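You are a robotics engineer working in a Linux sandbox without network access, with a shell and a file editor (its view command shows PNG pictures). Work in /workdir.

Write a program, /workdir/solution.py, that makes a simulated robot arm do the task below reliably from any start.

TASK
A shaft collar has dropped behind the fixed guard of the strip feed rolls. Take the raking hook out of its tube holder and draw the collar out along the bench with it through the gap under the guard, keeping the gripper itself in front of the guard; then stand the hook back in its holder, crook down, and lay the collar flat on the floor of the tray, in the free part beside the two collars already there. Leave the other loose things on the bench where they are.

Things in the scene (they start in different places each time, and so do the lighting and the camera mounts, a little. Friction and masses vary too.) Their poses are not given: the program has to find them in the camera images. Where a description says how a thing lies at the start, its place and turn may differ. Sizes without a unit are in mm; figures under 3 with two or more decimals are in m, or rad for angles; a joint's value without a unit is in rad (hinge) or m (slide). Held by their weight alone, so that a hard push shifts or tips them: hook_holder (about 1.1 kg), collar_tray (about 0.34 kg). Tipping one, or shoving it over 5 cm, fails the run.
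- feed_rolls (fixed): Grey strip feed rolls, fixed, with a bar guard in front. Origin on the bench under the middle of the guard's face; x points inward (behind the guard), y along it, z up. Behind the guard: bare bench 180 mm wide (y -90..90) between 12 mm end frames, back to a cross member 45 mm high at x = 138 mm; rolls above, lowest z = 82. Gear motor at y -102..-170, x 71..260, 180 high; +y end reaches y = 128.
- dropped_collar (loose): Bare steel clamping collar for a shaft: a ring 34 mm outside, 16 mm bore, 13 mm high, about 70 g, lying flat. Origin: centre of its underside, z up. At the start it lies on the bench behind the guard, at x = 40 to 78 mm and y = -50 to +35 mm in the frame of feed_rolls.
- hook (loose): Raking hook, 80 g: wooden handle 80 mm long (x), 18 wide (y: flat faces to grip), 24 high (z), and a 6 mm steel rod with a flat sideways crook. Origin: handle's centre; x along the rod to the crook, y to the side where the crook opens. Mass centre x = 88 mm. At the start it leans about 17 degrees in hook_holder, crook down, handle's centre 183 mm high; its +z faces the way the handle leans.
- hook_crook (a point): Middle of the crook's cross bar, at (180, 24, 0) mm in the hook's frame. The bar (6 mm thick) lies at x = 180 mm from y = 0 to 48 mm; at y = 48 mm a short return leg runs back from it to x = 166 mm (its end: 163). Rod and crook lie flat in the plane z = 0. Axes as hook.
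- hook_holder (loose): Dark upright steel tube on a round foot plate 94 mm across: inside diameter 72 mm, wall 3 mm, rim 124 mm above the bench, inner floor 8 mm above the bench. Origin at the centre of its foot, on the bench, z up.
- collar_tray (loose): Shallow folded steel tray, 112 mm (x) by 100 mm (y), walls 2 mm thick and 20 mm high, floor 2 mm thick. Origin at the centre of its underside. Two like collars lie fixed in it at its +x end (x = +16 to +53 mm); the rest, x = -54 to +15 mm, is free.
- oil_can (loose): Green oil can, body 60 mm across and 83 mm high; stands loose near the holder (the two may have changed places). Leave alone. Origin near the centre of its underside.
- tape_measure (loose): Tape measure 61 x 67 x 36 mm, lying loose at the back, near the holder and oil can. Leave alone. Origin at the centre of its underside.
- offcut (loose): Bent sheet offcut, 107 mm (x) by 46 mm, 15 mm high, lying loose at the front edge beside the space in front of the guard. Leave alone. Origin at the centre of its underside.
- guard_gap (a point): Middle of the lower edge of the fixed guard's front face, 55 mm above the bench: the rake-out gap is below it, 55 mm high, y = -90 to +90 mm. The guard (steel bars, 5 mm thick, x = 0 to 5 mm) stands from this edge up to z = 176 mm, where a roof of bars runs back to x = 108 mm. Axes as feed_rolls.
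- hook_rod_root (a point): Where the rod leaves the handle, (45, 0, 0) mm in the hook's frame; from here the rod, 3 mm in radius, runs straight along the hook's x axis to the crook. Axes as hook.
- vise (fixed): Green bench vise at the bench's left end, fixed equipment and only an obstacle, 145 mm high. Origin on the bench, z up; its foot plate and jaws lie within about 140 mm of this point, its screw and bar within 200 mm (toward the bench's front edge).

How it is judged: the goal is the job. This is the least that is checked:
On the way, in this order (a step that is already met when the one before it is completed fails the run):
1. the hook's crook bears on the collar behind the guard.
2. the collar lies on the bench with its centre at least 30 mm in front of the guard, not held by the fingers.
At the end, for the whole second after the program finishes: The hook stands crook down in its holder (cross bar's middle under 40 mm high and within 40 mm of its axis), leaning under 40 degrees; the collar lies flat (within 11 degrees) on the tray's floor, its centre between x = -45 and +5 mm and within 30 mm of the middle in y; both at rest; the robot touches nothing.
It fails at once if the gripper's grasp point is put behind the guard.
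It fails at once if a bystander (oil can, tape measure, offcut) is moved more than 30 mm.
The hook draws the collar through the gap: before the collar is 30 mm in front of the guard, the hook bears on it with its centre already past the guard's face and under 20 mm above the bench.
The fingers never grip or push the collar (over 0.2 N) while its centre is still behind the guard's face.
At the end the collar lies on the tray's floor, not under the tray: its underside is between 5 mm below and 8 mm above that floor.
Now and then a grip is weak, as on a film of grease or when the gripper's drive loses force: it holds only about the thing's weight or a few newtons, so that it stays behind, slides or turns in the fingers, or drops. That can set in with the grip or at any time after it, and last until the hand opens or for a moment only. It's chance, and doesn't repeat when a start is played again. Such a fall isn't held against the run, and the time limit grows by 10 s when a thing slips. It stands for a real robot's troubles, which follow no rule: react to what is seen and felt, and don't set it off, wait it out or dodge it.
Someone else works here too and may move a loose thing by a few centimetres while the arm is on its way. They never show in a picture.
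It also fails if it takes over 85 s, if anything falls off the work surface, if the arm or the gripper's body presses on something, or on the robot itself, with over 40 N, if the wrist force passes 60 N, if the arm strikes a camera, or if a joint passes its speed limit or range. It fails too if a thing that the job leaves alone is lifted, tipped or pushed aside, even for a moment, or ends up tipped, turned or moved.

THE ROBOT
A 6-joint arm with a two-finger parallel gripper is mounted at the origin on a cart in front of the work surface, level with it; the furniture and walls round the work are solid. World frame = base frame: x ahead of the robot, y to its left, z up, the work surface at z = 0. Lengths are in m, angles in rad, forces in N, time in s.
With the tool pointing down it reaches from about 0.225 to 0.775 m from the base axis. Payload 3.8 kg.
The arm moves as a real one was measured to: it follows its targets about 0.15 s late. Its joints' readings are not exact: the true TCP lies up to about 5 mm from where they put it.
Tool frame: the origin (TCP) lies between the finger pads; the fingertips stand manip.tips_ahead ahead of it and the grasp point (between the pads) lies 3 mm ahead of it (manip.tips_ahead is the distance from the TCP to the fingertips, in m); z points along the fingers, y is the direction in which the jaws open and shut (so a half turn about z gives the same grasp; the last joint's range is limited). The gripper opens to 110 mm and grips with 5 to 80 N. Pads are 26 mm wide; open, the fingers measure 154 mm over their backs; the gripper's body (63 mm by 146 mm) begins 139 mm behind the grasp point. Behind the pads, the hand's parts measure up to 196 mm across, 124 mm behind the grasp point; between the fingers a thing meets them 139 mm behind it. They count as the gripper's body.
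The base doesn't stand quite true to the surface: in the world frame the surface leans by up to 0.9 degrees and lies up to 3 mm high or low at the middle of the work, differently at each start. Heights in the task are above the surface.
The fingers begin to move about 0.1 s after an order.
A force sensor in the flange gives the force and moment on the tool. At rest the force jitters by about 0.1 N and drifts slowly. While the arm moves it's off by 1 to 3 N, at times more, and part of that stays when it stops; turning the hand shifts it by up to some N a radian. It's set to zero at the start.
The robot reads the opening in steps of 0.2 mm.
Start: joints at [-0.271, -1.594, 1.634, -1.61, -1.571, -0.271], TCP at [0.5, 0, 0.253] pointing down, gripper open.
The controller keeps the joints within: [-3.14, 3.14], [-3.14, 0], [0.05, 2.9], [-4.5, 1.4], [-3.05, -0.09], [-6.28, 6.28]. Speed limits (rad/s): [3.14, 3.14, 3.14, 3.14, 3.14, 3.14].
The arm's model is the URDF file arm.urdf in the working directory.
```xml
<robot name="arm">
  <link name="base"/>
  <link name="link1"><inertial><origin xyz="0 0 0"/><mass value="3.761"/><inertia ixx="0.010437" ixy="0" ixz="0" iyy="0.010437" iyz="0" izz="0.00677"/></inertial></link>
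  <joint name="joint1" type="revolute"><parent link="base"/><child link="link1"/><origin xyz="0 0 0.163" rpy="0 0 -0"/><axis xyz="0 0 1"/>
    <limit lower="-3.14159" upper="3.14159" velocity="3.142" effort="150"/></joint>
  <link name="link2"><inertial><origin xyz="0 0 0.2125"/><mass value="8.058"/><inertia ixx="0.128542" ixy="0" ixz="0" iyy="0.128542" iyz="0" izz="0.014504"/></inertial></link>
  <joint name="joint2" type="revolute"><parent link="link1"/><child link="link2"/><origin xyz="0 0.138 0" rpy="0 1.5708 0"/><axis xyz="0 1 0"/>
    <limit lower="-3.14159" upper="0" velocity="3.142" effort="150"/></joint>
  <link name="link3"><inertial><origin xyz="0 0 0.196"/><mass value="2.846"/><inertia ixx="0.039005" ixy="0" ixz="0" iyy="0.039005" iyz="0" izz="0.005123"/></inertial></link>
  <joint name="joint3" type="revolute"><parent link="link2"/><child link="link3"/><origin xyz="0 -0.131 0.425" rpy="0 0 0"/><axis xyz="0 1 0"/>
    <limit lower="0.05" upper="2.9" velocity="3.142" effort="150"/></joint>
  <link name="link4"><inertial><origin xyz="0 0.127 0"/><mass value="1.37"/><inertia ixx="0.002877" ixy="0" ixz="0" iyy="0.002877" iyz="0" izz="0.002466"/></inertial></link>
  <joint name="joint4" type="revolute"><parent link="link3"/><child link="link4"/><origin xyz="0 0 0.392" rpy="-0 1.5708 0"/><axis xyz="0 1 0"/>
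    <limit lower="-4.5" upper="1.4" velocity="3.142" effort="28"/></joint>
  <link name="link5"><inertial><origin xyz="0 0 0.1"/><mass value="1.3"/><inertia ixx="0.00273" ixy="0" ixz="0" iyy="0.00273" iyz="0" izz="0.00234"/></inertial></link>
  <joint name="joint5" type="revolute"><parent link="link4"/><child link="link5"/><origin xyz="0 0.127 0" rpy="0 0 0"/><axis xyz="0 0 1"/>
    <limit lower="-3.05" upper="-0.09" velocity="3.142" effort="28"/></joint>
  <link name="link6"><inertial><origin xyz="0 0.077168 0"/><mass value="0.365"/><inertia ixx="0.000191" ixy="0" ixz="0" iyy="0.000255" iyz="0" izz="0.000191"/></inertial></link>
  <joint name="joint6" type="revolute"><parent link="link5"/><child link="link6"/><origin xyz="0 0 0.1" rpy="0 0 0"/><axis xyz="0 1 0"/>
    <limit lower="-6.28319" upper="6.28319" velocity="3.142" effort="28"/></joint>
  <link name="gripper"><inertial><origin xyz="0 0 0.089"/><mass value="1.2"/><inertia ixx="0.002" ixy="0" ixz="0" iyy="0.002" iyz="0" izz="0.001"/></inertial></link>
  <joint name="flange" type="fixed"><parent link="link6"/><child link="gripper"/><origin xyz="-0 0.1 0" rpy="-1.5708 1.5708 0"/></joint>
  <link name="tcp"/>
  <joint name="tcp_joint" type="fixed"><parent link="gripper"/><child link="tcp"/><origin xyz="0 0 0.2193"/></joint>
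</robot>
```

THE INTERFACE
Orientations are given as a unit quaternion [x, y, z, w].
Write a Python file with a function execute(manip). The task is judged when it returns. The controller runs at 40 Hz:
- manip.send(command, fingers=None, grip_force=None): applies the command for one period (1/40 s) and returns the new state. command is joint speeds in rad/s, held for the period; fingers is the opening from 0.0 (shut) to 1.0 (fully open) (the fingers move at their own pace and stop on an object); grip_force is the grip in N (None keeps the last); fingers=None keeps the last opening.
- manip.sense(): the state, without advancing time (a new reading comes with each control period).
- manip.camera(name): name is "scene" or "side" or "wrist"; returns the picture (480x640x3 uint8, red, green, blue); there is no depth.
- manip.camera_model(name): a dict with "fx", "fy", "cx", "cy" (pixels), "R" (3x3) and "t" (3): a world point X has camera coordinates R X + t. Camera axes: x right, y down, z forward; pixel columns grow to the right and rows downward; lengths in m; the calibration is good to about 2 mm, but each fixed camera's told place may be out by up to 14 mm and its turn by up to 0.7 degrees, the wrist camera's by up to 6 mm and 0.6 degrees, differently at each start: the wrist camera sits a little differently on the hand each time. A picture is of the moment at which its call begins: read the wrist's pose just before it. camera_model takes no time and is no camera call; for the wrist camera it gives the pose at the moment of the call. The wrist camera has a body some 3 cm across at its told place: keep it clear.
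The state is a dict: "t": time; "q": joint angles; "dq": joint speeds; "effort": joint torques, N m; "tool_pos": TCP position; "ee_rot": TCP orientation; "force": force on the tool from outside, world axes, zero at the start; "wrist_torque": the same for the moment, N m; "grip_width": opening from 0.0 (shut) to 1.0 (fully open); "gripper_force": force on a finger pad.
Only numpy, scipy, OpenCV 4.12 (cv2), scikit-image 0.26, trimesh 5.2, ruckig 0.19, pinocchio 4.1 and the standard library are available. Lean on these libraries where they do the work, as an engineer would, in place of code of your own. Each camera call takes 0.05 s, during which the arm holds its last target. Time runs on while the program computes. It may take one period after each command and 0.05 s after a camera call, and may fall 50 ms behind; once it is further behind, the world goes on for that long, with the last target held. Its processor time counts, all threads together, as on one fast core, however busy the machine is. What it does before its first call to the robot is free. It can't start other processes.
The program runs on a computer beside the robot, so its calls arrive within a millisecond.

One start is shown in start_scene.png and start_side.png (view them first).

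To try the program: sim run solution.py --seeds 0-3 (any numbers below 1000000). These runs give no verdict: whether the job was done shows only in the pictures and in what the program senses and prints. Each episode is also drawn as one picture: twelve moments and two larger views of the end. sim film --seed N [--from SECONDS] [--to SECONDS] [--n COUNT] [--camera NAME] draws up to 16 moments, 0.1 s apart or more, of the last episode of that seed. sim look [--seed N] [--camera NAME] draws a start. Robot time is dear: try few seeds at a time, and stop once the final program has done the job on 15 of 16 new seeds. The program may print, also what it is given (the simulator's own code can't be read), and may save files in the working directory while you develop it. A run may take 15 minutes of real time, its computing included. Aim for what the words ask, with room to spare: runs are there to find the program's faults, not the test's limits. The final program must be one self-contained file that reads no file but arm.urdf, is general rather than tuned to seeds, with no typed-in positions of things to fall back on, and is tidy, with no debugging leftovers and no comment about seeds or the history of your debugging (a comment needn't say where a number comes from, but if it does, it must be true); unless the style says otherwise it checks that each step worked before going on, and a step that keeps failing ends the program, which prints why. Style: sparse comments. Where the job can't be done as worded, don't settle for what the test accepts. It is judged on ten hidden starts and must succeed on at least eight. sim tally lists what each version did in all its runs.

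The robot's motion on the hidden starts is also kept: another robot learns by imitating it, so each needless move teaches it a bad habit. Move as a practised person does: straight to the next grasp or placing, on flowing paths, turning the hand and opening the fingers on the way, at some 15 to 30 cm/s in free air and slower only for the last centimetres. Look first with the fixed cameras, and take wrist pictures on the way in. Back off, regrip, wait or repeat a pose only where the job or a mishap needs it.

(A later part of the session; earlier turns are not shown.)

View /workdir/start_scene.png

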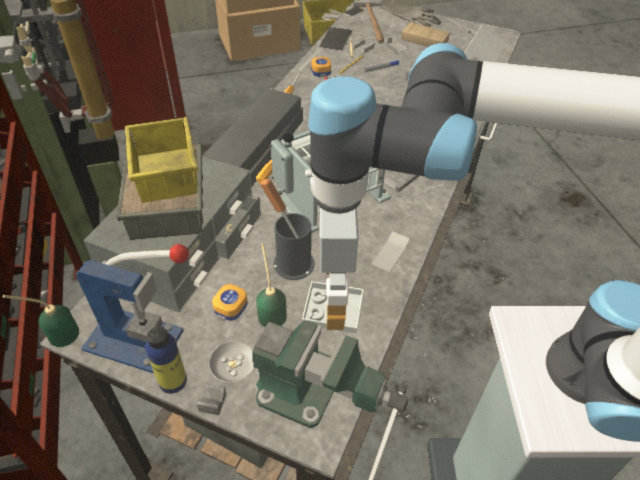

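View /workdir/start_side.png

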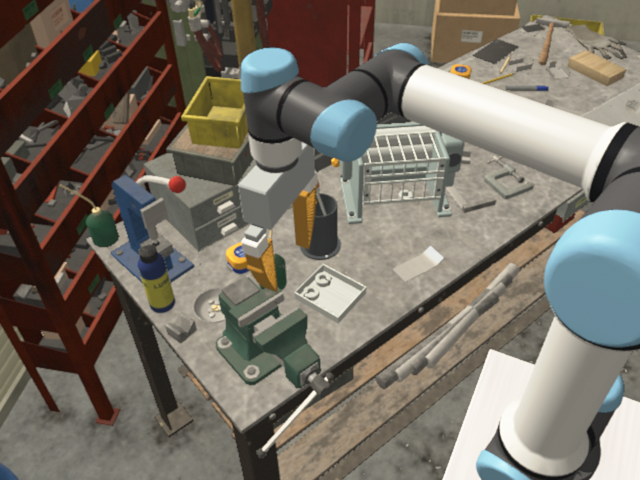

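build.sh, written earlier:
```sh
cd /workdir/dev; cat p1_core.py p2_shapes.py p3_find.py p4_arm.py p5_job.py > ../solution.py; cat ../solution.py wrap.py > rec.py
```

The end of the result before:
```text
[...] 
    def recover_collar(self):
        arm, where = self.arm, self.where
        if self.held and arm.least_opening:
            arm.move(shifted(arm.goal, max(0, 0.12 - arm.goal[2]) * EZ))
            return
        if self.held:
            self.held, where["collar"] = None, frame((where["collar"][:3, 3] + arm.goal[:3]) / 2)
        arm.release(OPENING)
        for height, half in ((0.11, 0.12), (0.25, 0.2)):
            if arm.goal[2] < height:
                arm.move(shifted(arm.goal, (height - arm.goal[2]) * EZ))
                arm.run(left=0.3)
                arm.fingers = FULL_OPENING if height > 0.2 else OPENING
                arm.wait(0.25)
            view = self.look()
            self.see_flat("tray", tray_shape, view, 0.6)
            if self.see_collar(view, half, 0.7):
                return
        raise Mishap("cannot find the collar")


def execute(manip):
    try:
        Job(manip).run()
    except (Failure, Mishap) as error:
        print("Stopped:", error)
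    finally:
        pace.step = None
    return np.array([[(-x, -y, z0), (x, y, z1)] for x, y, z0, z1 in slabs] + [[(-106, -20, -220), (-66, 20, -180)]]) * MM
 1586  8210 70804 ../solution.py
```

```bash
cd /workdir && sh dev/build.sh; wc -l solution.py; cat solution.py | sed -n 1,520p
```

```bash
cd /workdir && cat dev/p4_arm.py
```

```bash
cd /workdir && cat dev/p5_job.py | head -330
```

```bash
cd /workdir && cat dev/p5_job.py | tail -n +331; cat dev/build.sh; sim tally
```

```text
1586 solution.py
"""Rake a shaft collar out from behind a guard with a hook, then put hook and collar away.

Things are found by fitting their edges to the pictures: roughly in the fixed cameras, then
finely in the wrist camera, which is calibrated on the fingers. Shapes are given in mm.
"""
import time
from functools import cached_property
from itertools import product

import cv2
import numpy as np
import pinocchio as pin
from ruckig import InputParameter, Ruckig, Trajectory
from scipy.ndimage import maximum_filter
from scipy.spatial.transform import Rotation

cv2.setNumThreads(1)

MM, DEG, DT = 1e-3, np.pi / 180, 1 / 40
EX, EY, EZ = np.eye(3)


class Failure(Exception):
    """A step that could not be completed."""


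class Mishap(Exception):
    """Something slipped or was hit; the step is taken up again from what is seen."""


class Pacer:
    """Lets long computations hand control periods to the arm, so that it keeps moving."""

    def __init__(self):
        self.step, self.since = None, 0.0

    def reset(self):
        self.since = time.process_time()

    def __call__(self):
        if self.step and time.process_time() - self.since > 0.7 * DT:
            self.step()


pace = Pacer()


# ---------------------------------------------------------------- geometry

def frame(position=(0, 0, 0), rotation=np.eye(3)):
    T = np.eye(4)
    T[:3, :3], T[:3, 3] = rotation, position
    return T


def flat(x, y, z=0.0, yaw=0.0):
    c, s = np.cos(yaw), np.sin(yaw)
    return frame((x, y, z), [[c, -s, 0], [s, c, 0], [0, 0, 1]])


def inv(T):
    return frame(-T[:3, :3].T @ T[:3, 3], T[:3, :3].T)


def apply(T, points):
    return np.asarray(points) @ T[:3, :3].T + T[:3, 3]


def unit(v):
    return v / (np.linalg.norm(v, axis=-1, keepdims=True) + 1e-12)


def wrap(angle):
    return (angle + np.pi) % (2 * np.pi) - np.pi


def azimuth(v):
    return np.arctan2(v[1], v[0])


def heading(angle):
    return np.array([np.cos(angle), np.sin(angle), 0.0])


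def hand_frame(pose):
    """Pose is (x, y, z, yaw, tilt, roll): the camera's side faces `yaw`, the fingers tilt toward it."""
    return frame(pose[:3], pin.rpy.rpyToMatrix(pose[5], np.pi - pose[4], pose[3]))


def hand_pose(T, near_yaw):
    yaw, tilt = near_yaw + wrap(azimuth(-T[:, 0]) - near_yaw), np.arcsin(-T[2, 0])
    return np.array([*T[:3, 3], yaw, tilt, np.arctan2(-T[2, 1], -T[2, 2])])


def hook_frame(yaw, swing, side, point, place):
    """The hook swung up from hanging toward `yaw`, its crook opening to the left (side +1) or
    right (-1), with its own `point` at the world position `place`."""
    x, y = heading(yaw) * np.sin(swing) - EZ * np.cos(swing), side * heading(yaw + np.pi / 2)
    return frame(place, np.column_stack([x, y, np.cross(x, y)])) @ frame(-np.asarray(point))


def shifted(pose, by):
    return pose + np.r_[by, 0, 0, 0]


# ---------------------------------------------------------------- pictures and edge fitting

class View:
    """A picture and its camera; `pose` maps camera to world coordinates."""

    def __init__(self, image, model, pose, blind=None):
        self.image, self.model, self.pose = image, model, pose
        self.K = np.array([[model["fx"], 0, model["cx"]], [0, model["fy"], model["cy"]], [0, 0, 1]])
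        self.blind = np.zeros(image.shape[:2], np.uint8) if blind is None else blind
        self.fields = {}

    @property
    def eye(self):
        return self.pose[:3, 3]

    @cached_property
    def grey(self):
        grey = cv2.cvtColor(self.image, cv2.COLOR_RGB2GRAY).astype(np.float32)
        return cv2.sqrt(cv2.GaussianBlur(grey, (0, 0), 0.6)) * 20

    @cached_property
    def hsv(self):
        return cv2.cvtColor(self.image, cv2.COLOR_RGB2HSV)

    def colour(self, low, high):
        return cv2.GaussianBlur(cv2.inRange(self.hsv, low, high).astype(np.float32), (0, 0), 0.8) / 255

    @cached_property
    def orange(self):
        return 100 * self.colour((13, 120, 25), (31, 255, 255))

    @cached_property
    def wood(self):
        return self.colour((4, 80, 30), (16, 225, 255))

    @cached_property
    def redness(self):
        red, green, _ = cv2.split(cv2.GaussianBlur(self.image, (0, 0), 0.6).astype(np.float32))
        return (400 * (red - green) / (red + green + 20)).clip(0, 120)

    @cached_property
    def green(self):
        return self.colour((45, 95, 15), (90, 255, 255))

    def homogeneous(self, points):
        return apply(inv(self.pose), points) @ self.K.T

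    def project(self, points):
        h = self.homogeneous(points)
        return h[..., :2] / np.maximum(h[..., 2:], 1e-3)

    def ray(self, pixel):
        return unit(self.pose[:3, :3] @ np.linalg.solve(self.K, [*pixel, 1.0]))

    def on_level(self, pixel, z):
        ray = self.ray(pixel)
        return self.eye + ray * (z - self.eye[2]) / ray[2]

    def sees(self, pixels):
        u, v = np.round(pixels).astype(int).T
        rows, cols = self.blind.shape
        inside = (u > 2) & (u < cols - 3) & (v > 2) & (v < rows - 3)
        return inside & (self.blind[v.clip(0, rows - 1), u.clip(0, cols - 1)] == 0)

    def hide(self, polygons, margin=2):
        """Mark the convex hulls of these sets of world points as hiding what is behind them."""
        for points in polygons:
            hull = cv2.convexHull(np.round(self.project(points)).clip(-9999, 9999).astype(np.int32))
            cv2.fillConvexPoly(self.blind, hull, 1)
            cv2.polylines(self.blind, [hull], True, 1, 2 * margin)
        self.fields.clear()

    def edge_field(self, blur, contrast):
        """Edge strength, which saturates above `contrast`, and doubled direction as complex numbers."""
        if (blur, contrast) not in self.fields:
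            pace()
            gx, gy = (cv2.Sobel(self.grey, cv2.CV_32F, *d, scale=1 / 8) for d in ((1, 0), (0, 1)))
            xx, yy = gx * gx, gy * gy
            scale = (self.blind == 0) / (xx + yy + np.float32(contrast ** 2))
            field = cv2.GaussianBlur(cv2.merge([(xx - yy) * scale, 2 * gx * gy * scale]), (0, 0), blur)
            field[[0, -1]] = field[:, [0, -1]] = 0
            self.fields[blur, contrast] = field.view(np.complex64)[..., 0]
        return self.fields[blur, contrast]


# An outline is an array with one row per sample: point (3), tangent (3), bar radius (0 for a
# plain edge), a direction toward the brighter side (3; zero if unknown), and the channel.
GREY, RED, ORANGE = 0, 1, 2


def samples(points, tangents, radius=0.0, bright=(0, 0, 0), channel=GREY):
    rows = np.empty((len(points), 11))
    rows[:, :3], rows[:, 3:6], rows[:, 6] = np.asarray(points) * MM, unit(np.asarray(tangents, float)), radius * MM
    rows[:, 7:10], rows[:, 10] = bright, channel
    return rows


def line(a, b, count, **kind):
    a, b = np.array(a, float), np.array(b, float)
    return samples(a + np.outer((np.arange(count) + 0.5) / count, b - a), b - a, **kind)


def circle(radius, z, count, centre=(0, 0), bright_out=0):
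    angle = np.arange(count) * 2 * np.pi / count
    out = np.column_stack([np.cos(angle), np.sin(angle), 0 * angle])
    return samples(out * radius + [*centre, z], out[:, [1, 0, 2]] * [-1, 1, 0], bright=out * bright_out)


def box(xs, ys, zs):
    return np.array(list(product(xs, ys, zs))) * MM


def in_picture(rows, T, view):
    """Pixels, normals (toward the bright side), half widths and polarity flags of an outline."""
    points = apply(T, rows[:, :3])
    pixels = view.project(points)
    along = unit(view.project(points + MM * rows[:, 3:6] @ T[:3, :3].T) - pixels)
    normals = along[:, ::-1] * [-1, 1]
    side = np.sum((view.project(points + MM * rows[:, 7:10] @ T[:3, :3].T) - pixels) * normals, axis=1)
    normals[side < 0] *= -1
    half = rows[:, 6] * view.K[0, 0] / np.maximum(view.homogeneous(points)[:, 2], 0.01)
    return pixels, normals, half, rows[:, 7:10].any(axis=1)


def match_edges(rows, T, view, reach):
    """Look along each sample's normal for its edge: offsets in pixels, and which were found."""
    pixels, normals, half, signed = in_picture(rows, T, view)
    steps = np.arange(-reach, reach + 0.1, 0.5)
    response = np.zeros((len(rows), len(steps)))
    for channel in np.unique(rows[:, 10]).astype(int):
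        part = rows[:, 10] == channel
        image = getattr(view, ("grey", "redness", "orange")[channel])

        def value(shift):
            at = pixels[part, None] + (steps + shift[:, None])[..., None] * normals[part, None]
            return cv2.remap(image, at.astype(np.float32), None, cv2.INTER_LINEAR, borderMode=cv2.BORDER_REPLICATE)

        before, after = (value(s * half[part] + 0.8) - value(s * half[part] - 0.8) for s in (-1, 1))
        edge = np.where(signed[part, None], before, np.abs(before))
        bar = np.sqrt(np.abs(before * after)) * np.where(before * after < 0, 1, 0.4)
        response[part] = np.where(half[part, None] > 0, bar, edge)
    best = np.argmax(response * (1 - 0.4 * (steps / reach) ** 2), axis=1).clip(1, len(steps) - 2)
    low, peak, high = (response[np.arange(len(rows)), best + k] for k in (-1, 0, 1))
    offsets = steps[best] + (0.25 * (high - low) / np.maximum(2 * peak - low - high, 1e-3)).clip(-0.5, 0.5)
    visible = view.sees(pixels) & view.sees(pixels + offsets[:, None] * normals)
    return pixels, normals, offsets, visible & (peak > 7), visible


def fit(shape, start, spread, views, reaches=(6, 3, 2), axes=None):
    """Refine a pose whose prior `spread` is in mm and degrees along and about `axes` (or its own).

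    Returns the pose, the share of the visible outline that lies on edges, and the visible share.
    """
    sigma = np.array(spread) * ([MM] * 3 + [DEG] * 3)
    x = np.zeros(6)
    base = axes(start) if axes else start
    rest = inv(base) @ start

    def pose(x):
        return base @ frame(x[:3], pin.exp3(x[3:])) @ rest

    for reach in reaches:
        T = pose(x)
        jacobians, errors, seen, total = [], [], 0, 0
        for view in views:
            pace()
            rows = shape(apply(inv(T), view.eye))
            pixels, normals, offsets, found, visible = match_edges(rows, T, view, reach)
            moved = [view.project(apply(pose(x + 1e-5 * step), rows[:, :3])) for step in np.eye(6)]
            jacobians.append(np.einsum("knj,nj->nk", (moved - pixels) / 1e-5, normals)[found])
            errors.append(offsets[found])
            seen, total = seen + visible.sum(), total + len(rows)
        J, error, dx = np.vstack(jacobians), np.concatenate(errors), np.zeros(6)
        for scale in (reach, reach / 2, reach / 3, reach / 3):
            weight = 0.5 / (1 + ((error - J @ dx) / scale) ** 2) ** 2
            dx = np.linalg.solve(J.T @ (J * weight[:, None]) + np.diag(sigma ** -2),
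                                 J.T @ (weight * error) - x / sigma ** 2)
        x = x + dx
    return pose(x), np.sum(np.abs(error - J @ dx) < 1) / max(seen, 1), seen / total


def grid(centre, half, step):
    xs, ys = (c + step * np.arange(-round(h / step), round(h / step) + 1)
              for c, h in zip(centre[:2], np.broadcast_to(half, 2)))
    return np.stack(np.meshgrid(xs, ys, [0.0], indexing="ij"), axis=-1)[:, :, 0]


def lookup(image, view, points, shifts):
    """Image values under the points (last axis) for each horizontal shift of the grid."""
    base = view.homogeneous(points).astype(np.float32)
    move = (shifts.reshape(-1, 3) @ (view.K @ view.pose[:3, :3].T).T).astype(np.float32)
    depth = np.maximum(base[:, 2] + move[:, 2:], np.float32(1e-3))
    u, v = (((base[:, k] + move[:, k:k + 1]) / depth + np.float32(0.5)).clip(0, size - 1).astype(np.int32)
            for k, size in enumerate(image.shape[1::-1]))
    return image.take(v * image.shape[1] + u).reshape(*shifts.shape[:2], -1)


def edge_score(shape, T, view, shifts, blur, stride=1, contrast=5):
    rows = shape(apply(inv(T), view.eye))[::stride]
    normals = in_picture(rows, T, view)[1]
    wanted = ((normals[:, 0] - 1j * normals[:, 1]) ** 2 / len(rows)).astype(np.complex64)
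    return (lookup(view.edge_field(blur, contrast), view, apply(T, rows[:, :3]), shifts) @ wanted).real


def search(score, poses, half, step, count=1):
    """The best local maxima of score(pose, shifts) over the poses and their horizontal shifts."""
    shifts = grid((0, 0), half, step)
    scores = np.empty((len(poses), *shifts.shape[:2]))
    for k, T in enumerate(poses):
        pace()
        scores[k] = score(T, shifts)
    peaks = np.argwhere(scores == maximum_filter(scores, 3))
    peaks = peaks[np.argsort(-scores[tuple(peaks.T)])[:count]]
    return [frame(shifts[i, j]) @ poses[k] for k, i, j in peaks]


def turns(T, angles):
    """The pose turned about the vertical through its origin."""
    return [frame(T[:3, 3], flat(0, 0, 0, a * DEG)[:3, :3] @ T[:3, :3]) for a in angles]


def told_pose(model):
    return inv(frame(model["t"], model["R"]))


# ---------------------------------------------------------------- shapes

FINGER_BACK = np.array([(3.7, 17.6), (10, 6.7), (15, -3.2), (19.4, -12.2), (23, -20.5), (25.8, -28.2),
                        (28.2, -35.2), (30.2, -41.8), (31.9, -48), (33.6, -53.7)])


def finger_outline(opening):
    rows = []
    for s in (-1, 1):
        def edge(a, b, count, bright):
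            a, b = ((x, s * (opening / 2 + y), z) for x, y, z in (a, b))
            rows.append(line(a, b, count, bright=np.multiply(bright, (1, s, 1)), channel=ORANGE))

        for a, b in zip(FINGER_BACK, FINGER_BACK[1:]):
            edge((-12.8, *a), (-12.8, *b), 2, -EY)
        edge((-11, 0.1, 22), (11, 0.1, 22), 8, EY)
        edge((12.8, 0.1, 20), (12.8, 0.1, -72), 20, EY)
        edge((-12.8, 16, -95.75), (-12.8, 22, -95.75), 8, EZ)
        edge((-12, 12, -99.6), (-8, 12, -99.6), 5, -EY)
    return np.vstack(rows)


def finger_solids(opening):
    section = [(0, 22), *FINGER_BACK, (42, -58), (42, -110), (0, -110)]
    return [np.array([(x, s * (opening / 2 + y), z) for y, z in section for x in (-13, 13)]) * MM for s in (-1, 1)]


def silhouette(corners, eye, count, inside=0, channel=GREY):
    """Outline of a convex solid; `inside` is +1 or -1 if it is brighter or darker than its surround."""
    rays = corners - eye / MM
    axis = unit(rays.mean(axis=0))
    across = unit(np.cross(axis, (0.31, 0.53, 0.79)))
    seen = rays @ np.column_stack([across, np.cross(axis, across)]) / (rays @ axis)[:, None]
    order = cv2.convexHull((seen * 1e3).astype(np.float32), returnPoints=False)[:, 0]
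    order = np.append(order, order[0])
    length = np.append(0, np.cumsum(np.linalg.norm(np.diff(seen[order], axis=0), axis=1)))
    piece, part = np.divmod(np.interp((np.arange(count) + 0.5) / count * length[-1], length, range(len(order))), 1)
    a, b = corners[order[piece.astype(int)]], corners[order[piece.astype(int) + 1]]
    points = a + part[:, None] * (b - a)
    return samples(points, b - a, bright=inside * unit(corners.mean(axis=0) - points), channel=channel)


def lathe(*profile):
    return np.vstack([circle(radius, z, 24)[:, :3] / MM for radius, z in profile])


GUARD_BARS = 25.5 * np.arange(-3, 4)
GUARD_RAILS = (55, 63), (115, 120), (135, 140), (168, 176)
GUARD_SOLIDS = ([box((0, 5), (-90, 90), z) for z in GUARD_RAILS]
                + [box((0.5, 4.5), (y - 2, y + 2), z) for y in GUARD_BARS for z in ((63, 115), (140, 168))]
                + [box((5, 100), (y - 2, y + 2), (172, 176)) for y in GUARD_BARS]
                + [box((0, 8), (73 * s, 102 * s), (55, 176)) for s in (-1, 1)])
ROLLS_OUTLINE = np.vstack(
    [line((0, -88, top - 0.3), (0, 88, top - 0.3), 12, bright=EZ) for _, top in GUARD_RAILS]
    + [line((0, -70, 55), (0, 70, 55), 10, bright=-EZ), line((104, -85, 175), (104, 85, 175), 8, radius=4)]
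    + [line((2.5, y, 70), (2.5, y, 110), 4, radius=2) for y in GUARD_BARS[1:-1]]
    + [line((2.5, y, 146), (2.5, y, 164), 2, radius=2) for y in GUARD_BARS[1:-1]]
    + [line((10, y, 174), (98, y, 174), 5, radius=2) for y in GUARD_BARS]
    + [line((-2, 93 * s, 0.5), (-2, 123 * s, 0.5), 4, bright=-EZ) for s in (-1, 1)]
    + [line((10, 96 * s, 176), (100, 96 * s, 176), 5, radius=5) for s in (-1, 1)])


def rolls_shape(eye):
    return ROLLS_OUTLINE


COLLAR_BORE = circle(8, 13, 14, bright_out=1)
COLLAR_TOP = circle(16.4, 13, 28, bright_out=-1)


def collar_shape(eye):
    foot = circle(16.4, 0.5, 28)
    return np.vstack([COLLAR_TOP, COLLAR_BORE, foot[foot[:, :3] @ unit(eye) > 3 * MM]])


TRAY_COLLARS = (33, 22), (36, -22)


def tray_shape(eye):
    rows = [circle(16.4, 15, 12, centre) for centre in TRAY_COLLARS] + [circle(8, 15, 6, c) for c in TRAY_COLLARS]
    for out, half, along, length in ((EX, 56, EY, 46), (-EX, 56, EY, 46), (EY, 50, EX, 52), (-EY, 50, EX, 52)):
        def wall(offset, z, **kind):
            middle = out * (half + offset) + EZ * z
            rows.append(line(middle - along * length, middle + along * length, 10, **kind))

        wall(-1, 20, radius=1)
        if eye @ out > (half + 30) * MM:
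            wall(0, 0, bright=out)
        elif eye @ out < (half - 30) * MM:
            wall(-2, 2, bright=-out)
    return np.vstack(rows)


OFFCUT_SIDES = ([np.vstack([line((-53, y, 1), (20, y, 1), 8), line((20, y, 1), (53, y, 14), 4)]) for y in (-23, 23)]
                + [line((x, -23, z), (x, 23, z), 8) for x, z in ((-53, 1), (53, 14))])
OFFCUT_OUTLINE = np.vstack(OFFCUT_SIDES)


def offcut_shape(eye):
    return OFFCUT_OUTLINE


HOLDER_TUBE = lathe((39, 8), (39, 124))
HOLDER_RIM = circle(37.5, 124, 36)
HOLDER_RIM[:, 6] = 1.5 * MM


def holder_shape(eye):
    tube = silhouette(HOLDER_TUBE, eye, 48, inside=-1)
    foot = circle(47, 0, 40, bright_out=1)
    return np.vstack([HOLDER_RIM, tube[tube[:, 2] < 0.12], foot[foot[:, :3] @ unit(eye * [1, 1, 0]) > 0.01]])


HANDLE_SOLID = np.array([(x, sy * y * k, sz * z * m)
                         for x, k, m in ((-40, 0.6, 0.6), (-35, 1, 1), (31, 1, 1), (40, 0.8, 0.65))
                         for y, z in ((9, 7), (4.5, 12)) for sy in (-1, 1) for sz in (-1, 1)])
HANDLE_CORE = np.outer(np.linspace(-34, 34, 8), EX) * MM
ROD = line((52, 0, 0), (170, 0, 0), 16, radius=3)
CROOK = np.vstack([line((180, 10, 0), (180, 38, 0), 14, radius=3), line((172, 48, 0), (166, 48, 0), 3, radius=3)])
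CROOK_MIDDLE = np.array([180, 24, 0]) * MM


def hook_shape(eye):
    return np.vstack([silhouette(HANDLE_SOLID, eye, 48, inside=1, channel=RED), ROD, CROOK])


def held_hook_shape(eye):
    return np.vstack([silhouette(HANDLE_SOLID, eye, 80, inside=1, channel=RED), ROD[::3], CROOK])


def crook_shape(eye):
    return CROOK


def handle_ends_shape(eye):
    rows = silhouette(HANDLE_SOLID, eye, 200, inside=1, channel=RED)
    return rows[np.abs(rows[:, 4]) > 0.9]


def standing_hook_shape(eye):
    return np.vstack([silhouette(HANDLE_SOLID, eye, 48, inside=1, channel=RED), ROD[:9]])


CAN_SOLID = lathe((30, 0), (30, 60), (12, 83))
SPOUT = line((5, 0, 110), (55, 0, 170), 12, radius=2)


def lattice(xs, ys, zs, step=16):
    return box(*(np.linspace(a, b, 1 + int(np.ceil((b - a) / step))) for a, b in (xs, ys, zs)))


BAY_POINTS = np.vstack([lattice((-3, 138), (y, y), (5, 45), 12) for y in (-90, 90)]
                       + [lattice((138, 138), (-90, 90), (5, 45))])
OBSTACLE_POINTS = {
    "rolls": np.vstack([lattice((0, 0), (-102, 102), (55, 176)), lattice((0, 160), (-102, 102), (176, 176), 20),
                        lattice((71, 260), (-170, -102), (180, 180), 25), box((110, 140), (-105, 105), (215,))]
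                       + [lattice((-3, -3), ys, (8, 8), 12) for ys in ((-126, -90), (90, 126))]
                       + [lattice((0, 140), (y, y), (10, 176), 20) for y in (-102, 102)]),
    "holder": lathe((47, 8), *[(39, z) for z in (35, 65, 95, 124)]) * MM,
    "can": np.vstack([lathe((30, 10), (30, 35), (30, 62), (12, 90)) * MM, SPOUT[:, :3], [(0.06, 0, 0.176)]]),
    "tray": np.vstack([lattice((-56, 56), (y, y), (20, 20), 10) for y in (-50, 50)]
                      + [lattice((x, x), (-50, 50), (20, 20), 10) for x in (-56, 56)]
                      + [circle(17, 15, 10, centre)[:, :3] for centre in TRAY_COLLARS]),
    "offcut": np.vstack([OFFCUT_OUTLINE[:, :3] * [1, 1, 0], OFFCUT_OUTLINE[:, :3] + 2 * MM * EZ]),
    "hook": np.vstack([lattice((-40, 40), (-9, 9), (-12, 12), 20), ROD[:, :3], CROOK[::3, :3]]),
}
LOAD_BOXES = {
    "hook": np.array([[(-40, -9, -12), (45, 9, 12)], [(45, -3, -3), (183, 3, 3)],
                      [(175, -3, -3), (183, 51, 3)], [(163, 43, -3), (183, 51, 3)]]) * MM,
    "collar": np.array([[(-16, -16, 0), (16, 16, 13)]]) * MM,
}
LOAD_SOLIDS = {name: [box(*(corners.T / MM)) for corners in boxes] for name, boxes in LOAD_BOXES.items()}


def hand_boxes(opening):
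    """Fingers, body, wrist and camera as boxes in the tool frame."""
    half = opening / 2
    slabs = ((13, half + 5, 14, 22), (13, half + 14, -2, 14), (13, half + 26, -28, -2), (16, half + 43, -136, -28),
             (32, 73, -220, -136), (45, 45, -320, -220))
    return np.array([[(-x, -y, z0), (x, y, z1)] for x, y, z0, z1 in slabs] + [[(-106, -20, -220), (-66, 20, -180)]]) * MM


# ---------------------------------------------------------------- finding things

# The part of the work surface that the arm can work on: centre and half sizes.
WORKSPACE = (0.5, -0.15), (0.22, 0.33)
ON_BENCH = 15, 15, 3, 0.5, 0.5, 8
UPRIGHT = 15, 15, 3, 0.5, 0.5, 0.01
LEVEL = 8, 8, 0.7, 0.1, 0.1, 0.01
```

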